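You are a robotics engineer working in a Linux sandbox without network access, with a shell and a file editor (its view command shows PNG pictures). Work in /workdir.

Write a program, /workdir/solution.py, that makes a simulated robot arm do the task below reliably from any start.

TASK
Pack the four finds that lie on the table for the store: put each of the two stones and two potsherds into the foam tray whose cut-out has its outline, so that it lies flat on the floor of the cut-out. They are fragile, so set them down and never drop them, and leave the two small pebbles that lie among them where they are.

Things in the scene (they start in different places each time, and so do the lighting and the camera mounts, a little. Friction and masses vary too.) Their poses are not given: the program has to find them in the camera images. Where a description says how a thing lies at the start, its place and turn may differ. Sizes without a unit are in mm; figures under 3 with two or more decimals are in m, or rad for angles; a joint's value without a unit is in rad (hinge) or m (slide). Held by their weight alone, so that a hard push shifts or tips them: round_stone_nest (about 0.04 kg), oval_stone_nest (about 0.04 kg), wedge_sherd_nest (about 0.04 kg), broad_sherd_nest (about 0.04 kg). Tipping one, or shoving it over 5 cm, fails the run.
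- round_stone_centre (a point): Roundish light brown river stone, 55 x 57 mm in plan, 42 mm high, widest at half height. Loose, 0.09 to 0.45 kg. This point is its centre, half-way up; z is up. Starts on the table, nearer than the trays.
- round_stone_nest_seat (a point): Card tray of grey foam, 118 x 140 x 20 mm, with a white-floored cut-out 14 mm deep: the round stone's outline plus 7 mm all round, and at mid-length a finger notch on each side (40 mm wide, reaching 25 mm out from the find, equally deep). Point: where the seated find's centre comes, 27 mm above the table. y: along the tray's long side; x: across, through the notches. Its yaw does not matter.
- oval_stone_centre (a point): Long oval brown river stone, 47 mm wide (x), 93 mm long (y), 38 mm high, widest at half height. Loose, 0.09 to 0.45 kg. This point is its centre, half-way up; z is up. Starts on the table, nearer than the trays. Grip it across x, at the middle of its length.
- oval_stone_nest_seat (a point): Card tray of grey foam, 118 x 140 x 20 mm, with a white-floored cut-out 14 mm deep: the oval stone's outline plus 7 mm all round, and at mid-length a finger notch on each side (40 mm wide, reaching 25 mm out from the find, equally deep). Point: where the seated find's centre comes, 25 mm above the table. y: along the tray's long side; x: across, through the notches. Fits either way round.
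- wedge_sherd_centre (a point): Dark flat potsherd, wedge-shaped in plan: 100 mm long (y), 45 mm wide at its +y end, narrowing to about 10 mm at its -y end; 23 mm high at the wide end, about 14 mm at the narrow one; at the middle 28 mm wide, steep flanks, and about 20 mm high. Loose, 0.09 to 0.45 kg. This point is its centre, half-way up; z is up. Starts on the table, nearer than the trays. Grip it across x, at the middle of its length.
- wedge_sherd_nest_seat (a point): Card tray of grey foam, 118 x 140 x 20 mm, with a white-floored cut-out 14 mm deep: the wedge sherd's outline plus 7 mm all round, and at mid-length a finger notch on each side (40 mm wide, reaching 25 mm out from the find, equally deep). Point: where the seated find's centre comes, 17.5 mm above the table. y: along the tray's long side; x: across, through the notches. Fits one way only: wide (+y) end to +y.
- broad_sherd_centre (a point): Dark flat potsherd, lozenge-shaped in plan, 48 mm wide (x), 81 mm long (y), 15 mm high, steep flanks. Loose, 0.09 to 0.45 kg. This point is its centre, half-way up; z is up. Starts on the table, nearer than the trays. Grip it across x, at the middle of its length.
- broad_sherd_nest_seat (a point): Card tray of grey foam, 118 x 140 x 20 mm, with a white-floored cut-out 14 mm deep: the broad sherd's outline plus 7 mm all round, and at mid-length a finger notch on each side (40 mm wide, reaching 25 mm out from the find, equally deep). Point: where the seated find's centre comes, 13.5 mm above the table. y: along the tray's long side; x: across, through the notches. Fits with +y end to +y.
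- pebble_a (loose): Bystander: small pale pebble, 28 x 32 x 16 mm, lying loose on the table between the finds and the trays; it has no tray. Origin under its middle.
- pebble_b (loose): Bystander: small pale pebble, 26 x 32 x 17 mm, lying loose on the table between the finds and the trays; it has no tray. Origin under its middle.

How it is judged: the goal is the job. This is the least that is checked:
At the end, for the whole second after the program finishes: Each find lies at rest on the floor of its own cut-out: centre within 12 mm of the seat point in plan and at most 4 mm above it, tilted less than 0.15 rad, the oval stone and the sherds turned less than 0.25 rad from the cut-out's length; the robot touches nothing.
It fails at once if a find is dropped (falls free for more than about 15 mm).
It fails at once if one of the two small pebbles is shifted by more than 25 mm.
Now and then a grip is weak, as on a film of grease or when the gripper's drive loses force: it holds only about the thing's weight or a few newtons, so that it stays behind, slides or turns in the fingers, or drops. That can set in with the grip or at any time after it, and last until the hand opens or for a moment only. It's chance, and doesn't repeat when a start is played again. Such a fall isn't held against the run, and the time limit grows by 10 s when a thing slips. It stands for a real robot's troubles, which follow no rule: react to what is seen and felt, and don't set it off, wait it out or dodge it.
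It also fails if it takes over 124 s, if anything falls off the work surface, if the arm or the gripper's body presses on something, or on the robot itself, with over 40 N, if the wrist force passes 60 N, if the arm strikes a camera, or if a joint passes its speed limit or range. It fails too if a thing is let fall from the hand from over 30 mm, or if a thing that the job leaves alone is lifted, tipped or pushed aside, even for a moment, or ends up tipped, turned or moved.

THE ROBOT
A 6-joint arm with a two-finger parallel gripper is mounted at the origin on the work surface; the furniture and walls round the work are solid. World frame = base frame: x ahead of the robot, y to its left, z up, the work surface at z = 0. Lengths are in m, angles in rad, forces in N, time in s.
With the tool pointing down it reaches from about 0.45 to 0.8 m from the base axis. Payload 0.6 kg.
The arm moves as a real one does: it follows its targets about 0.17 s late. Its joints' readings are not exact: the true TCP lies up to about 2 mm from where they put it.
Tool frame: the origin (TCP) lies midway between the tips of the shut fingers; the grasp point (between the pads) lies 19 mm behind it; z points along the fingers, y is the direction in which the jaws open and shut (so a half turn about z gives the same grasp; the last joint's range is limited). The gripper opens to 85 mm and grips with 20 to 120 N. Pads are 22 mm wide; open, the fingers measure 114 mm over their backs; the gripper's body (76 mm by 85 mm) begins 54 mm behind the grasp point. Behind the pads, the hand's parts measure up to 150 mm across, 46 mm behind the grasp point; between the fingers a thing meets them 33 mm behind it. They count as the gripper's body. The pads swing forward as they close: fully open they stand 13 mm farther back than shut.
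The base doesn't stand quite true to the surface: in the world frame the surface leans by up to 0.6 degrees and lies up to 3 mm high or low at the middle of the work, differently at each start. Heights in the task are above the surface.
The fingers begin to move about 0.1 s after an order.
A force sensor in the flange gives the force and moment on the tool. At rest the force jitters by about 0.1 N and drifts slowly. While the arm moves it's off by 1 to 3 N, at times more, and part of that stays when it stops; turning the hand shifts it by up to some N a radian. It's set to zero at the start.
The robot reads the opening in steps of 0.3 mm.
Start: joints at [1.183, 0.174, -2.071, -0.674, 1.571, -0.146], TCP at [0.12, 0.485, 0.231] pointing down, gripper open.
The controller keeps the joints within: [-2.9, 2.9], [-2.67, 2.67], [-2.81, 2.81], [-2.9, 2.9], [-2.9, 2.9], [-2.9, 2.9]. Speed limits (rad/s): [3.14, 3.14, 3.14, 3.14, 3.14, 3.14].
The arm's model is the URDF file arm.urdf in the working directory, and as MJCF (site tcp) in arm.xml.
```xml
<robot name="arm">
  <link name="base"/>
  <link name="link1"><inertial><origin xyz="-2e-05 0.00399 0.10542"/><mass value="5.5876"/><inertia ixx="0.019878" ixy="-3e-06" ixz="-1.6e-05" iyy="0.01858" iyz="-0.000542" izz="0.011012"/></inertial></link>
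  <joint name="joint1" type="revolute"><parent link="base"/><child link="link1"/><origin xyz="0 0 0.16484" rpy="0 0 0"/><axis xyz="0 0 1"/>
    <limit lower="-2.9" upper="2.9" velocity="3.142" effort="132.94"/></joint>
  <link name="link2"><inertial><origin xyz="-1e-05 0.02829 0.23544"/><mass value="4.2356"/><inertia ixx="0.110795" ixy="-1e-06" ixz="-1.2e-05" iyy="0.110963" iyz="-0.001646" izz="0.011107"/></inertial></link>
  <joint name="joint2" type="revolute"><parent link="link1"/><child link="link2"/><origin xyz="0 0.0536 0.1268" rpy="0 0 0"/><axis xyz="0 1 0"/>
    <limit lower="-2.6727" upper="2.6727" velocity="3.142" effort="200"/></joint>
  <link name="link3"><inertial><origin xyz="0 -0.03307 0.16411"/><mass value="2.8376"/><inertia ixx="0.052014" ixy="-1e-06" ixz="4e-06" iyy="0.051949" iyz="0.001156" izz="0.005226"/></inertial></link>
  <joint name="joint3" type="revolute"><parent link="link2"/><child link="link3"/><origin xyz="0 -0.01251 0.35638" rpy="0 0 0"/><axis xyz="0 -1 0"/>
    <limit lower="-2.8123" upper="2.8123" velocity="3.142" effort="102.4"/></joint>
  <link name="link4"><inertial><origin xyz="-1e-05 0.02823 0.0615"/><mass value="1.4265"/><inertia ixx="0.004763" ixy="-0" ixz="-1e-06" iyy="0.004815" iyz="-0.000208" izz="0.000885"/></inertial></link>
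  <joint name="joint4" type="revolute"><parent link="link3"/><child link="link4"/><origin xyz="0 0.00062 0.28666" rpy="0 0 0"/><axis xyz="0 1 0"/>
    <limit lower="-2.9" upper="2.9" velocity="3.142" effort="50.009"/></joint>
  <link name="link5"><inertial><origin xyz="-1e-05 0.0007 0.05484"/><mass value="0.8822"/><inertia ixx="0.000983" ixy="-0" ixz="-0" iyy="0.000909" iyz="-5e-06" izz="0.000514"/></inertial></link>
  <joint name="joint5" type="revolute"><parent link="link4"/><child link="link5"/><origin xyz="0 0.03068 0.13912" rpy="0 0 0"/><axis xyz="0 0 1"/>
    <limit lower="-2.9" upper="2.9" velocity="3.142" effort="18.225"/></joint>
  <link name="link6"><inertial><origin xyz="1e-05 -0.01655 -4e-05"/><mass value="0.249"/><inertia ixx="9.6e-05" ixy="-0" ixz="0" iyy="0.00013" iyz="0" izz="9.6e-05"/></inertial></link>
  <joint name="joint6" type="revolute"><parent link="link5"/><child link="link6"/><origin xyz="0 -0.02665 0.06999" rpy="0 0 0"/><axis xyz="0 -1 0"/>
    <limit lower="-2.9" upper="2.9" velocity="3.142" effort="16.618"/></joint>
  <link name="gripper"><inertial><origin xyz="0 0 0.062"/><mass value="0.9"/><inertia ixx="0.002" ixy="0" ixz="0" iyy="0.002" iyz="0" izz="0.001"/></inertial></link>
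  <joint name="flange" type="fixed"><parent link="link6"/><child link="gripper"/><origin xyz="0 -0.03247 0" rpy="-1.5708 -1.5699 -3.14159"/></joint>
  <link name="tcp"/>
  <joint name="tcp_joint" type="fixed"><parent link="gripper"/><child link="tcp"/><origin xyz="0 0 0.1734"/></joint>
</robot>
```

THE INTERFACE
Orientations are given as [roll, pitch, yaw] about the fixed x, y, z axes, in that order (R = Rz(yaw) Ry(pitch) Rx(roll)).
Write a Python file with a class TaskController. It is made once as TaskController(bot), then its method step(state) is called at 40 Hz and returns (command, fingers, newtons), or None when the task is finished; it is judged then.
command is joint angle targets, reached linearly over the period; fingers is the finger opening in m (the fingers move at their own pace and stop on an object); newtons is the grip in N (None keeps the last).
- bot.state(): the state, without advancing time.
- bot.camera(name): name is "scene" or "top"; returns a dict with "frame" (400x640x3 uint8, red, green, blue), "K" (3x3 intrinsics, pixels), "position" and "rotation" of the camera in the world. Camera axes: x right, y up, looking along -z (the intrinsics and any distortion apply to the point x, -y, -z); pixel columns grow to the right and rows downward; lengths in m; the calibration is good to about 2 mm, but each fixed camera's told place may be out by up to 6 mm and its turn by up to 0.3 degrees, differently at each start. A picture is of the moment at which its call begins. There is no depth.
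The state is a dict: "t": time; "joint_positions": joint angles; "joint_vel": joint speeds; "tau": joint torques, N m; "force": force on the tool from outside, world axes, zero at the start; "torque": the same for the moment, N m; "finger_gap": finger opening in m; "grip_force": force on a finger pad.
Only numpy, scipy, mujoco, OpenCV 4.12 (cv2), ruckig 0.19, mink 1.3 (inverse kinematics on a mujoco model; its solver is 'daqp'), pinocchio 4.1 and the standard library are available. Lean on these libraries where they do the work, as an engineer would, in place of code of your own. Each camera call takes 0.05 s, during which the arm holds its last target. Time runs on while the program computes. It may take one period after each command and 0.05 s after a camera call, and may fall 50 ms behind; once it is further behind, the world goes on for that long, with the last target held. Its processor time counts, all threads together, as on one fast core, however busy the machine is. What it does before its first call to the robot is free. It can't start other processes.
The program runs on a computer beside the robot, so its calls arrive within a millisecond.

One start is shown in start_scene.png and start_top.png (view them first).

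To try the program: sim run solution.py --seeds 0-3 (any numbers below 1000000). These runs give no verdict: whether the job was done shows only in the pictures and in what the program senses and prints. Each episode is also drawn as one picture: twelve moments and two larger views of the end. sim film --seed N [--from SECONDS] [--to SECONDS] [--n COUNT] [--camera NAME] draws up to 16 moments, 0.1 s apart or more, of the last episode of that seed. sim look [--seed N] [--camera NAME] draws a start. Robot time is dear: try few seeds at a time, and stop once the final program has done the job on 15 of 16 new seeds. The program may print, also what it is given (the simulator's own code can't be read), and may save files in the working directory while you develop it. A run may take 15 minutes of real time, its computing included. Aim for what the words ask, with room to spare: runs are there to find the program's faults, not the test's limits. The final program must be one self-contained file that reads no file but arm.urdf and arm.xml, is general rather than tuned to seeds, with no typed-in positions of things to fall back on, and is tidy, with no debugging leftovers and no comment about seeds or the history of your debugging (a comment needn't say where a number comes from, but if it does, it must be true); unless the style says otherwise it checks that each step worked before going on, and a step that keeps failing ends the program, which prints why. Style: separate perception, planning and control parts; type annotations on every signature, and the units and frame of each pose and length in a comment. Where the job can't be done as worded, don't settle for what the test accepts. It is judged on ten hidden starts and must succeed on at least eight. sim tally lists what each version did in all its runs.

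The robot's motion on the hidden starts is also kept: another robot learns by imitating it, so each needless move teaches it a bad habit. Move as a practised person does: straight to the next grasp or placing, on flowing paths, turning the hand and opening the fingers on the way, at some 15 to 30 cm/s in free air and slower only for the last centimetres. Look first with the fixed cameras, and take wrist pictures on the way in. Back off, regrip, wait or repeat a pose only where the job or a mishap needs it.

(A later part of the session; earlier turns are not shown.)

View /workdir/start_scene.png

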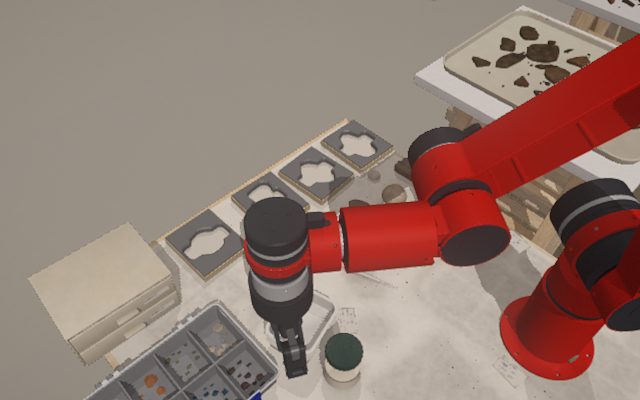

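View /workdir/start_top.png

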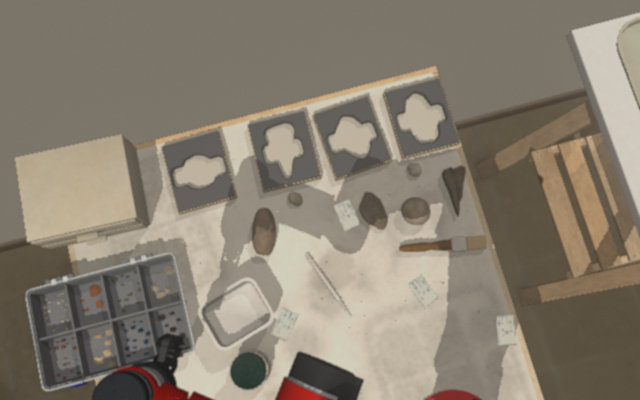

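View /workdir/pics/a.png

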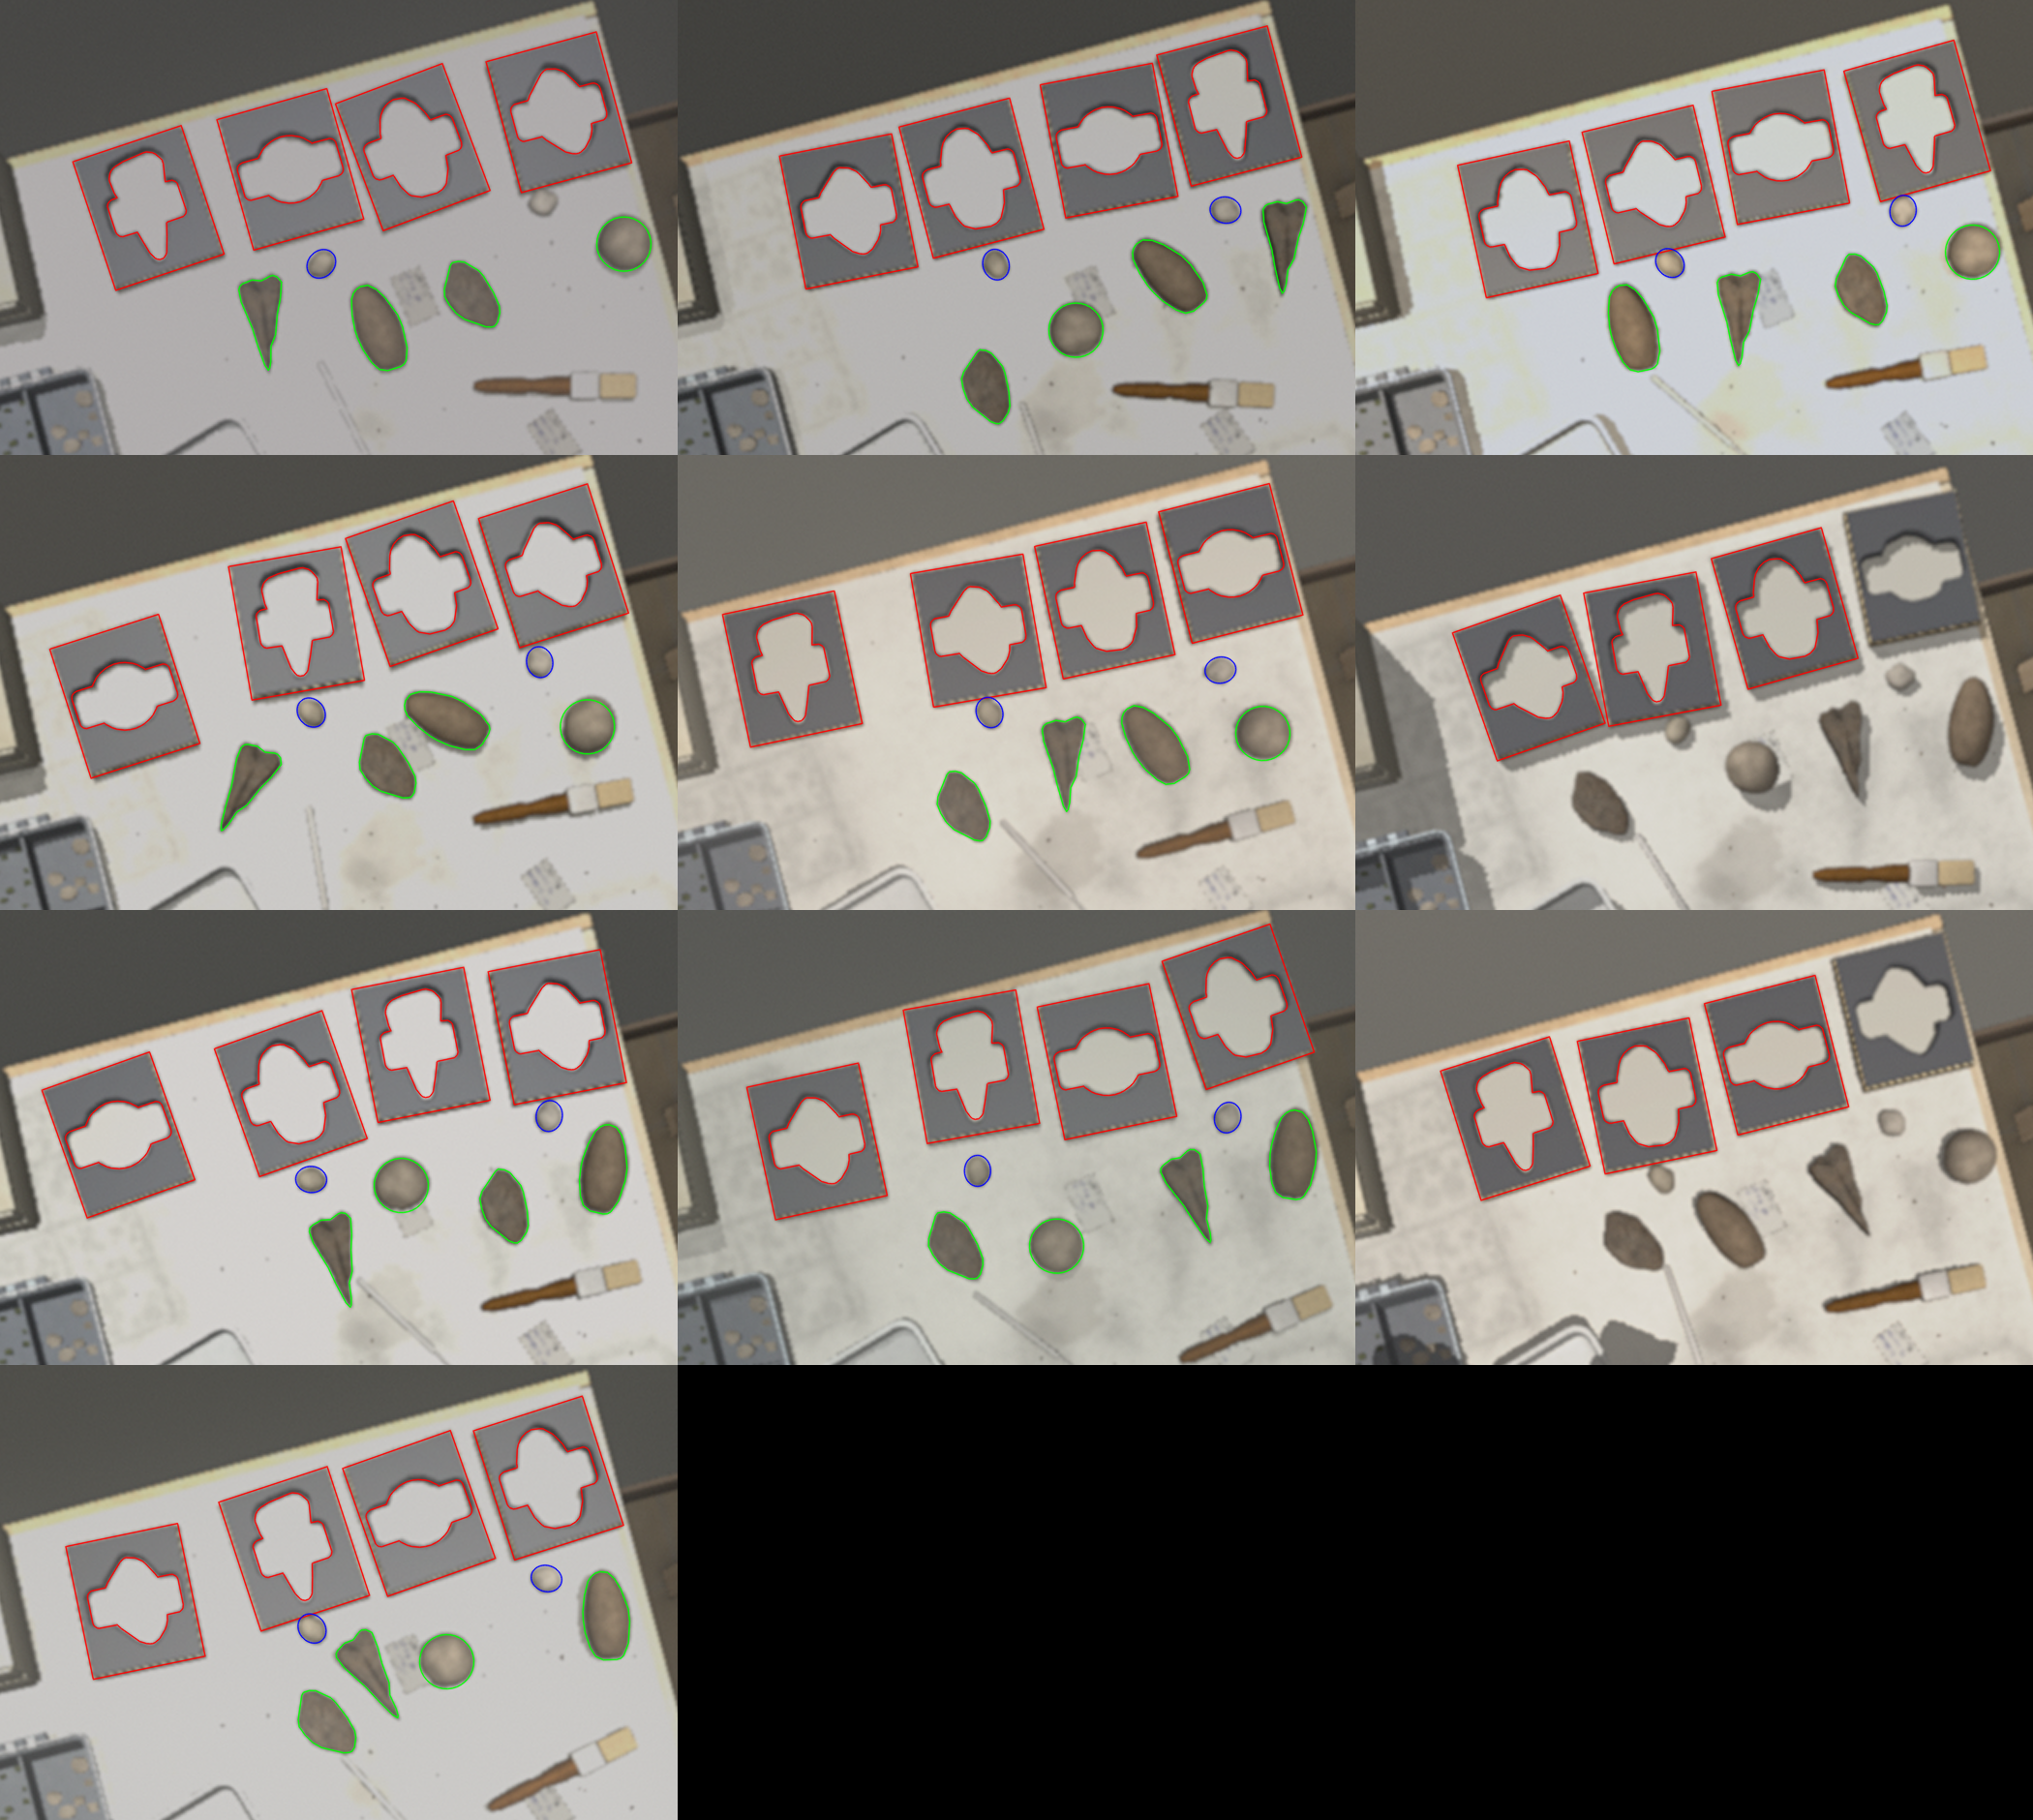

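```bash
cd /workdir; python - <<'E'
s=open('p1.py').read()
def rep(a,b):
    global s
    assert s.count(a)==1,a
    s=s.replace(a,b)
rep("from scipy.ndimage","from scipy import fft\nfrom scipy.ndimage")
rep("REDNESS = np.array([1.0, 0.0, 0.0])    # RGB weights: low on the wrist cap, even beside the red arm","REDNESS = np.array([1.0, 0.0, 0.0])    # RGB weights: low on grey foam and on the black wrist cap")
rep("""              colour: Array = PALENESS) -> Match:""","""              colour: Array) -> Match:""")
rep("""    It rests at the height base (m) and may move by about reach (m) and turn (rad).""","""    It rests at the height base (m) and may move by about reach (m) and turn (rad); colour holds
    the RGB weights that say what is light.""")
rep("""        support = np.max(strength[:, None] * np.exp(-0.5 * ((offsets[:, None] - offsets) / width) ** 2), axis=2)
""","""        support = np.minimum(strength @ np.exp(-0.5 * ((offsets[:, None] - offsets) / width) ** 2), 1)
""")
rep("np.linspace(-1, 1, 13) * max","np.linspace(-1, 1, 9) * max")
rep("""        columns = np.clip(np.rint(moves @ slopes.T / pitch).astype(int) + count, 0, 2 * count)
        scores = support[np.arange(len(points)), columns].mean(axis=1)
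        best = scores > scores.max() - 0.005
""","""        columns = (moves @ slopes.T / pitch + count).astype(np.float32)
        rows = np.tile(np.arange(len(points), dtype=np.float32), (len(moves), 1))
        scores = cv2.remap(support.astype(np.float32), columns, rows, cv2.INTER_LINEAR).mean(axis=1)
        best = scores > scores.max() - 0.005
""")
a=s.index("class Pattern:");b=s.index("class Registration")
s=s[:a]+'''class Pattern:
    """What a thing looks like from above, and how to find it."""

    def __init__(self, edges: Edges, figure: Array, dark: bool, colour: Array, cell: float, turns: int) -> None:
        """The coarse search looks for the dark or light polygon figure (m, own frame) on a grid of
        this cell size (m), in this many steps of 15 degrees; colour holds the RGB weights."""
        self.edges, self._colour = edges, colour
        x, y = np.meshgrid(*(np.arange(low, high, cell) for low, high in SEARCH_AREA))
        self._grid = np.dstack([x, y, np.full_like(x, edges.heights.mean())])  # m, seen frame
        self._reachable = (np.hypot(x, y) > REACH[0]) & (np.hypot(x, y) < REACH[1])
        self._size = [fft.next_fast_len(n, real=True) for n in x.shape]
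        self._turns = np.radians(15) * np.arange(turns)
        self._filters = np.array([self._filter(rotate(figure, turn) / cell) for turn in self._turns])
        self._filters *= 1 if dark else -1

    @staticmethod
    def of_thing(kind: Kind) -> Pattern:
        """The pattern of a find or a pebble."""
        points, normals = resample(kind.outline, 0.004)
        wall = kind.height * np.array((0.2, 0.8) if kind.flat else (0.5, 0.5))
        edges = Edges(points, normals, np.tile(wall, (len(points), 1)))
        return Pattern(edges, kind.outline, True, PALENESS, 0.003, max(1, round(kind.symmetry / np.radians(15))))

    @staticmethod
    def of_tray(hole: Array) -> Pattern:
        """The pattern of a tray with this cut-out (polygon in m, own frame)."""
        outer, outward = resample(box(*TRAY_SIZE), 0.02)
        inner, inward = resample(hole, 0.005)
        heights = np.array([(0, TRAY_TOP)] * len(outer) + [(TRAY_FLOOR, TRAY_TOP)] * len(inner))
        edges = Edges(np.vstack([outer, inner]), np.vstack([outward, -inward]), heights)
        return Pattern(edges, hole, False, REDNESS, 0.004, 24)

    def _filter(self, corners: Array) -> Array:
        """The spectrum of a zero-mean filter that answers to a dark polygon (in grid cells)."""
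        half, fine = 25, 5
        patch = np.zeros(((2 * half + 1) * fine,) * 2, np.float32)
        cv2.fillPoly(patch, [np.rint((corners + half + 0.5) * fine - 0.5).astype(np.int32)], 1.0)
        patch = cv2.resize(patch, (2 * half + 1,) * 2, interpolation=cv2.INTER_AREA)
        patch = cv2.GaussianBlur(patch, (0, 0), 1.6) - cv2.GaussianBlur(patch, (0, 0), 0.6)
        padded = np.pad(patch, [(0, n - len(patch)) for n in self._size])
        return fft.rfft2(np.roll(padded, (-half, -half), axis=(0, 1))).conj()

    def candidates(self, view: View, count: int) -> list[Array]:
        """Rough plan poses (seen frame) at the places most like the pattern, each both ways round."""
        colours = view.sample(self._grid)
        light = (colours @ self._colour).astype(np.float32)
        level = cv2.GaussianBlur(colours[..., 1], (0, 0), 2) + 10
        contrast = np.clip((light - cv2.GaussianBlur(light, (0, 0), 2)) / level, -0.15, 0.15)
        answers = fft.irfft2(fft.rfft2(contrast, self._size) * self._filters, self._size)
        answers = answers[:, :light.shape[0], :light.shape[1]]
        best = np.where(self._reachable, answers.max(axis=0), -np.inf)
        poses = []
        for _ in range(count):
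            row, column = np.unravel_index(best.argmax(), best.shape)
            turn = self._turns[answers[:, row, column].argmax()]
            poses += [np.r_[self._grid[row, column, :2], turn + flip] for flip in (0, np.pi)]
            best[max(row - 8, 0):row + 9, max(column - 8, 0):column + 9] = -np.inf
        return poses

    def fit(self, view: View, pose: Array, base: float = 0.0) -> Match:
        """Refine a rough plan pose (seen frame) of the thing resting at a height (m)."""
        return fit_edges(view, self.edges, pose, base, 0.006, 0.18, self._colour)


'''+s[b:]
a=s.index("@dataclass(eq=False)\nclass Job");b=s.index("    def misfit")
s=s[:a]+'''class Job:
    """A find, its tray, and how far the two have got."""

    def __init__(self, kind: Kind) -> None:
        self.kind = kind
        self.hole = cutout(kind)  # m, own frame
        self.find_pattern, self.tray_pattern = Pattern.of_thing(kind), Pattern.of_tray(self.hole)
        self.find: Match | None = None
        self.tray: Match | None = None
        self.laid = False        # it has been let go in its tray
        self.felt_floor = False  # it touched down at the depth of the cut-out's floor
        self.confirmed = False   # it has been seen to lie there
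        self.tries = 0

'''+s[b:]
rep("""[Job(kind, Pattern.of_thing(kind), Pattern(box(*TRAY_SIZE), (0, TRAY_TOP), cutout(kind)))
                     for kind in FINDS]""","[Job(kind) for kind in FINDS]")
s=s.replace("other.tray_pattern.outline","box(*TRAY_SIZE)").replace("job.tray_pattern.outline","box(*TRAY_SIZE)").replace("other.tray_pattern.hole","other.hole")
open('p1.py','w').write(s)
E
sed -i 's/j.tray_pattern.hole/j.hole/;s/j.tray_pattern.outline/S.box(*S.TRAY_SIZE)/' tp.py
export OPENBLAS_NUM_THREADS=1; python tp.py p1 'range(16)'
cat > res.py <<'E'
import sys;sys.argv=['','p1']
from tp import *
from scipy.ndimage import gaussian_filter1d as G
R={}
for s in range(16):
    d=load(s);v=S.View(d['top'],d['state']['joint_positions'],kin);sc=S.Scene();sc.survey(v)
    for j in sc.jobs:
        for nm,p,m in(('F',j.find_pattern,j.find),('T',j.tray_pattern,j.tray)):
            if not m: continue
            e=p.edges;n=S.rotate(e.normals,m.pose[2]);P=S.place(e.points,m.pose);h=np.where((n*(v.position[:2]-P)).sum(1)>0,*e.heights.T)
            o=np.arange(-20,21)*.0002;c=v.sample(np.dstack([P[:,None]+o[:,None]*n[:,None],np.repeat(h[:,None],41,1)]))@p._colour
            R.setdefault(nm+j.kind.name,[]).append(o[G(c,3,axis=1,order=1,mode='nearest').argmax(1)]*1e3)
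np.set_printoptions(linewidth=220)
for k,r in R.items(): print(k,np.median(r,0).round(1))
E
python res.py
```

```text
0 0.48s T 0.71/  -5 0.76/  -2 0.73/   1 0.76/   2 F 0.78/  68 0.87/  13 0.89/ -29 0.93/ -17 flip ['0.60', '0.15', '0.47'] P ['0.89', '0.78']
1 0.46s T 0.68/-175 0.66/  -4 0.77/  -6 0.77/  -3 F 0.76/  83 0.84/  33 0.85/  -2 0.93/   2 flip ['0.69', '0.20', '0.47'] P ['0.87', '0.71']
2 0.43s T 0.70/  -0 0.63/   5 0.63/  -5 0.64/   3 F 0.85/  88 0.83/ -53 0.72/ -21 0.89/   8 flip ['0.65', '0.21', '0.50'] P ['0.78', '0.69']
3 0.45s T 0.72/ 176 0.76/  -0 0.72/  -4 0.64/   2 F 0.73/  75 0.72/  24 0.70/  26 0.88/  25 flip ['0.62', '0.17', '0.48'] P ['0.75', '0.66']
4 0.46s T 0.68/   2 0.74/  -4 0.77/   3 0.76/   2 F 0.79/-107 0.85/ -37 0.77/  24 0.88/  19 flip ['0.64', '0.14', '0.48'] P ['0.77', '0.72']
5 0.47s T 0.68/-178 0.70/   3 0.71/   5 0.71/  -2 F 0.82/  73 0.71/   7 0.68/  -8 0.85/  17 flip ['0.70', '0.17', '0.48'] P ['0.80', '0.58']
6 0.45s T 0.70/-179 0.79/   5 0.75/   4 0.76/   0 F 0.91/ -98 0.92/   7 0.85/  -7 0.95/  13 flip ['0.64', '0.15', '0.48'] P ['0.83']
7 0.53s T 0.72/  -4 0.77/  -0 0.71/   0 0.73/  -4 F 0.81/-108 0.90/  30 0.75/ -14 0.95/  -7 flip ['0.65', '0.13', '0.50'] P ['0.85', '0.69']
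8 0.49s T 0.72/  -4 0.75/  -3 0.69/   1 0.75/  -1 F 0.78/-112 0.88/   1 0.80/ -13 0.90/   2 flip ['0.63', '0.15', '0.50'] P ['0.74', '0.72']
9 0.53s T 0.69/   3 0.74/   4 0.79/  -5 0.77/   3 F 0.67/ -94 0.77/  49 0.90/ -40 0.94/  15 flip ['0.61', '0.15', '0.47'] P ['0.80', '0.78']
10 0.47s T 0.69/  -1 0.71/  -3 0.69/  -3 0.72/  -5 F 0.80/  81 0.87/  21 0.87/ -10 0.91/   5 flip ['0.76', '0.13', '0.48'] P ['0.84', '0.66']
11 0.40s T 0.66/  -4 0.69/   0 0.65/  -4 0.62/   4 F 0.74/ -95 0.75/ -22 0.76/  -0 0.88/  18 flip ['0.60', '0.19', '0.48'] P ['0.76']
12 0.45s T 0.72/   5 0.74/   4 0.71/  -4 0.63/  -4 F 0.76/  72 0.87/ -23 0.78/   2 0.89/  -7 flip ['0.70', '0.14', '0.49'] P ['0.78', '0.76']
13 0.44s T 0.75/  -3 0.72/   4 0.76/  -5 0.76/  -3 F 0.89/  83 0.86/ -19 0.84/   9 0.94/  10 flip ['0.61', '0.16', '0.50'] P ['0.92', '0.79']
14 0.44s T 0.74/  -0 0.69/  -4 0.70/   3 0.66/  -1 F 0.64/-118 0.75/  23 0.79/  17 0.89/  24 flip ['0.61', '0.16', '0.50'] P ['0.91', '0.59']
15 0.42s T 0.69/-175 0.70/   3 0.75/   3 0.77/  -3 F 0.83/  64 0.81/ -10 0.89/  19 0.95/  18 flip ['0.63', '0.16', '0.52'] P ['0.91', '0.70']
Fround stone [-0.3 -0.2 -0.2  0.  -0.4 -0.3 -0.2 -0.1  0.  -0.1  0.2 -0.3 -0.4 -0.1 -0.3 -0.3 -0.1 -0.4 -0.3 -0.3  0.1 -0.2  0.1 -0.2 -0.3 -0.1 -0.1 -0.2 -0.1 -0.3 -0.5 -0.4  0.  -0.3  0.2  0.1 -0.3 -0.6 -0.1  0.1 -0.4 -0.2 -0.2]
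Tround stone [-2.7 -0.8 -1.2 -1.1 -1.3 -1.   0.  -0.6 -0.4 -1.5 -0.8 -0.4 -0.3 -0.4 -0.5 -0.4 -0.3 -0.3 -0.4 -1.2 -1.2 -1.4 -1.5 -1.3 -1.   2.1  1.  -0.4 -0.4 -0.6  0.2  0.9  0.7  0.3  0.   0.   0.   0.1 -0.3 -0.8 -1.  -0.7  0.3
 -0.8 -0.4 -0.2  0.5  2.4  2.6  1.2  0.9  0.9  0.7  1.   2.2  1.6  0.  -0.6 -0.6 -0.6  1.   1.   0.6 -0.3 -0.5 -0.6 -0.3 -0.1 -0.1 -1.2 -0.9 -0.3  0.1 -0.8 -0.6 -0.5  0.7  2.2  2.   1.3  0.8  0.8  0.9  1.7]
Foval stone [-0.4 -0.1 -0.1 -0.2 -0.2 -0.4  0.  -0.7 -1.1 -0.8 -0.5 -0.9 -0.9 -0.9 -1.2 -1.1 -0.7 -0.9 -0.5 -0.5  0.  -0.4 -0.2  0.1 -0.4  0.  -0.6 -0.3 -0.6 -0.5 -0.5 -0.6 -0.6 -0.2 -0.1 -0.4 -0.4 -0.5  0.  -0.3 -0.3 -0.3 -0.3
 -0.6 -0.8 -0.4 -0.2 -0.1 -0.5 -0.8 -0.5 -0.2 -0.4  0.  -0.1 -0.8 -0.1]
Toval stone [-2.8 -1.3 -1.5 -1.4 -1.7 -1.8  0.2  0.4  0.   0.1  0.   0.  -0.2  0.2 -0.1 -0.2 -0.3 -0.4 -0.3 -1.5 -1.5 -1.4 -1.5 -1.5 -1.8 -0.1  0.2 -0.1 -0.8  0.   0.6  0.4  0.4 -0.1  0.2  1.2  2.6  1.9  0.8  0.6  0.8  0.9  1.
  1.3  0.5 -0.9 -1.  -1.   0.1  0.9  0.4  0.  -0.8 -1.5 -0.7 -1.6 -1.8  0.1  1.3  1.   0.6  0.5  0.5  0.4  0.4  0.3 -0.9 -0.6 -0.4  0.9  2.2  1.5  0.6  0.9  0.9  1.   1.7  1.8  0.9 -0.3 -0.2 -0.3  0.   0.4  0.6  0.
  0.2 -0.7 -0.2  0.4  0.  -0.2 -0.6]
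Fwedge sherd [-0.8 -0.6 -0.6 -0.7 -0.8 -0.6 -0.4 -1.2 -0.9 -0.8 -0.4 -0.4 -0.2 -0.6 -0.6 -0.6 -0.5 -0.7 -0.5 -0.8 -0.8 -0.5 -1.  -1.  -0.9 -1.2 -0.6 -0.8 -0.5 -0.6 -0.5 -0.2  0.9 -0.2 -0.8 -0.4 -0.7 -0.9 -1.  -0.8 -0.4 -0.4 -0.5
 -0.5 -0.7 -0.9 -0.8 -0.6 -0.6 -0.8 -0.7 -1.  -0.6 -0.4 -0.5 -1.   0.1 -0.5]
Twedge sherd [-2.8 -1.3 -1.6 -1.6 -1.6 -1.7 -1.  -1.  -0.5 -1.1 -1.1 -1.5 -0.8  0.2  0.   0.1  0.2  0.  -0.2 -1.1 -1.4 -1.  -1.  -1.  -1.1 -2.2 -0.6  0.   0.2  0.1  0.  -0.2 -0.6 -1.1 -0.8 -0.6  0.3  1.  -0.1 -0.8 -0.9 -0.6 -0.8
  0.   0.8  0.2 -0.7 -0.2 -0.3 -0.4 -0.2 -1.  -1.5 -1.2 -1.1 -1.4 -1.5 -1.6 -1.6 -1.4 -1.  -1.4 -1.2 -0.3 -0.2  0.   0.   0.1 -0.1 -0.2  0.5  0.5 -0.4 -1.  -0.8 -0.9 -0.9  0.4  0.4  0.  -0.4 -0.4 -0.4  0.2  0.1  0.1
  0.2  0.2 -0.6 -2.4]
Fbroad sherd [-0.4 -0.4 -0.4 -0.5 -0.8 -0.2  0.2 -0.4  0.1 -0.3 -0.5 -0.4 -0.5  0.  -0.5 -0.2  0.1 -0.4 -0.2 -0.8 -0.8 -0.8 -0.4  0.   0.   0.2  0.1 -0.2  0.  -0.6 -0.2  0.  -0.2  0.  -0.6 -0.2 -0.2  0.  -0.4 -0.2  0.  -0.5 -0.6
 -0.4 -0.4 -0.1 -0.2  0. ]
Tbroad sherd [-2.8 -1.3 -1.2 -1.5 -1.5 -1.7 -0.6 -0.4  0.2  0.1  0.   0.2 -0.2  0.   0.   0.   0.   0.  -0.2 -1.  -1.3 -1.7 -1.3 -1.4 -1.7 -0.8 -0.3 -0.2  0.   0.2 -0.4 -0.8 -0.5 -0.2  0.9  1.2  0.  -0.8 -0.6 -0.6 -0.7  0.   0.5
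 -0.2 -0.8 -1.  -1.8 -1.  -0.8 -1.2 -1.  -1.1 -0.8 -1.7 -1.5 -1.8 -1.2 -1.  -1.  -1.2 -0.9 -1.  -1.  -0.8 -0.2  1.2  0.9 -0.3 -0.1 -0.2 -0.1 -0.1  1.2  1.  -0.2 -0.5 -0.3 -0.9 -0.6 -0.4 -0.6 -0.5 -0.6 -0.3 -0.7 -1.2]
```

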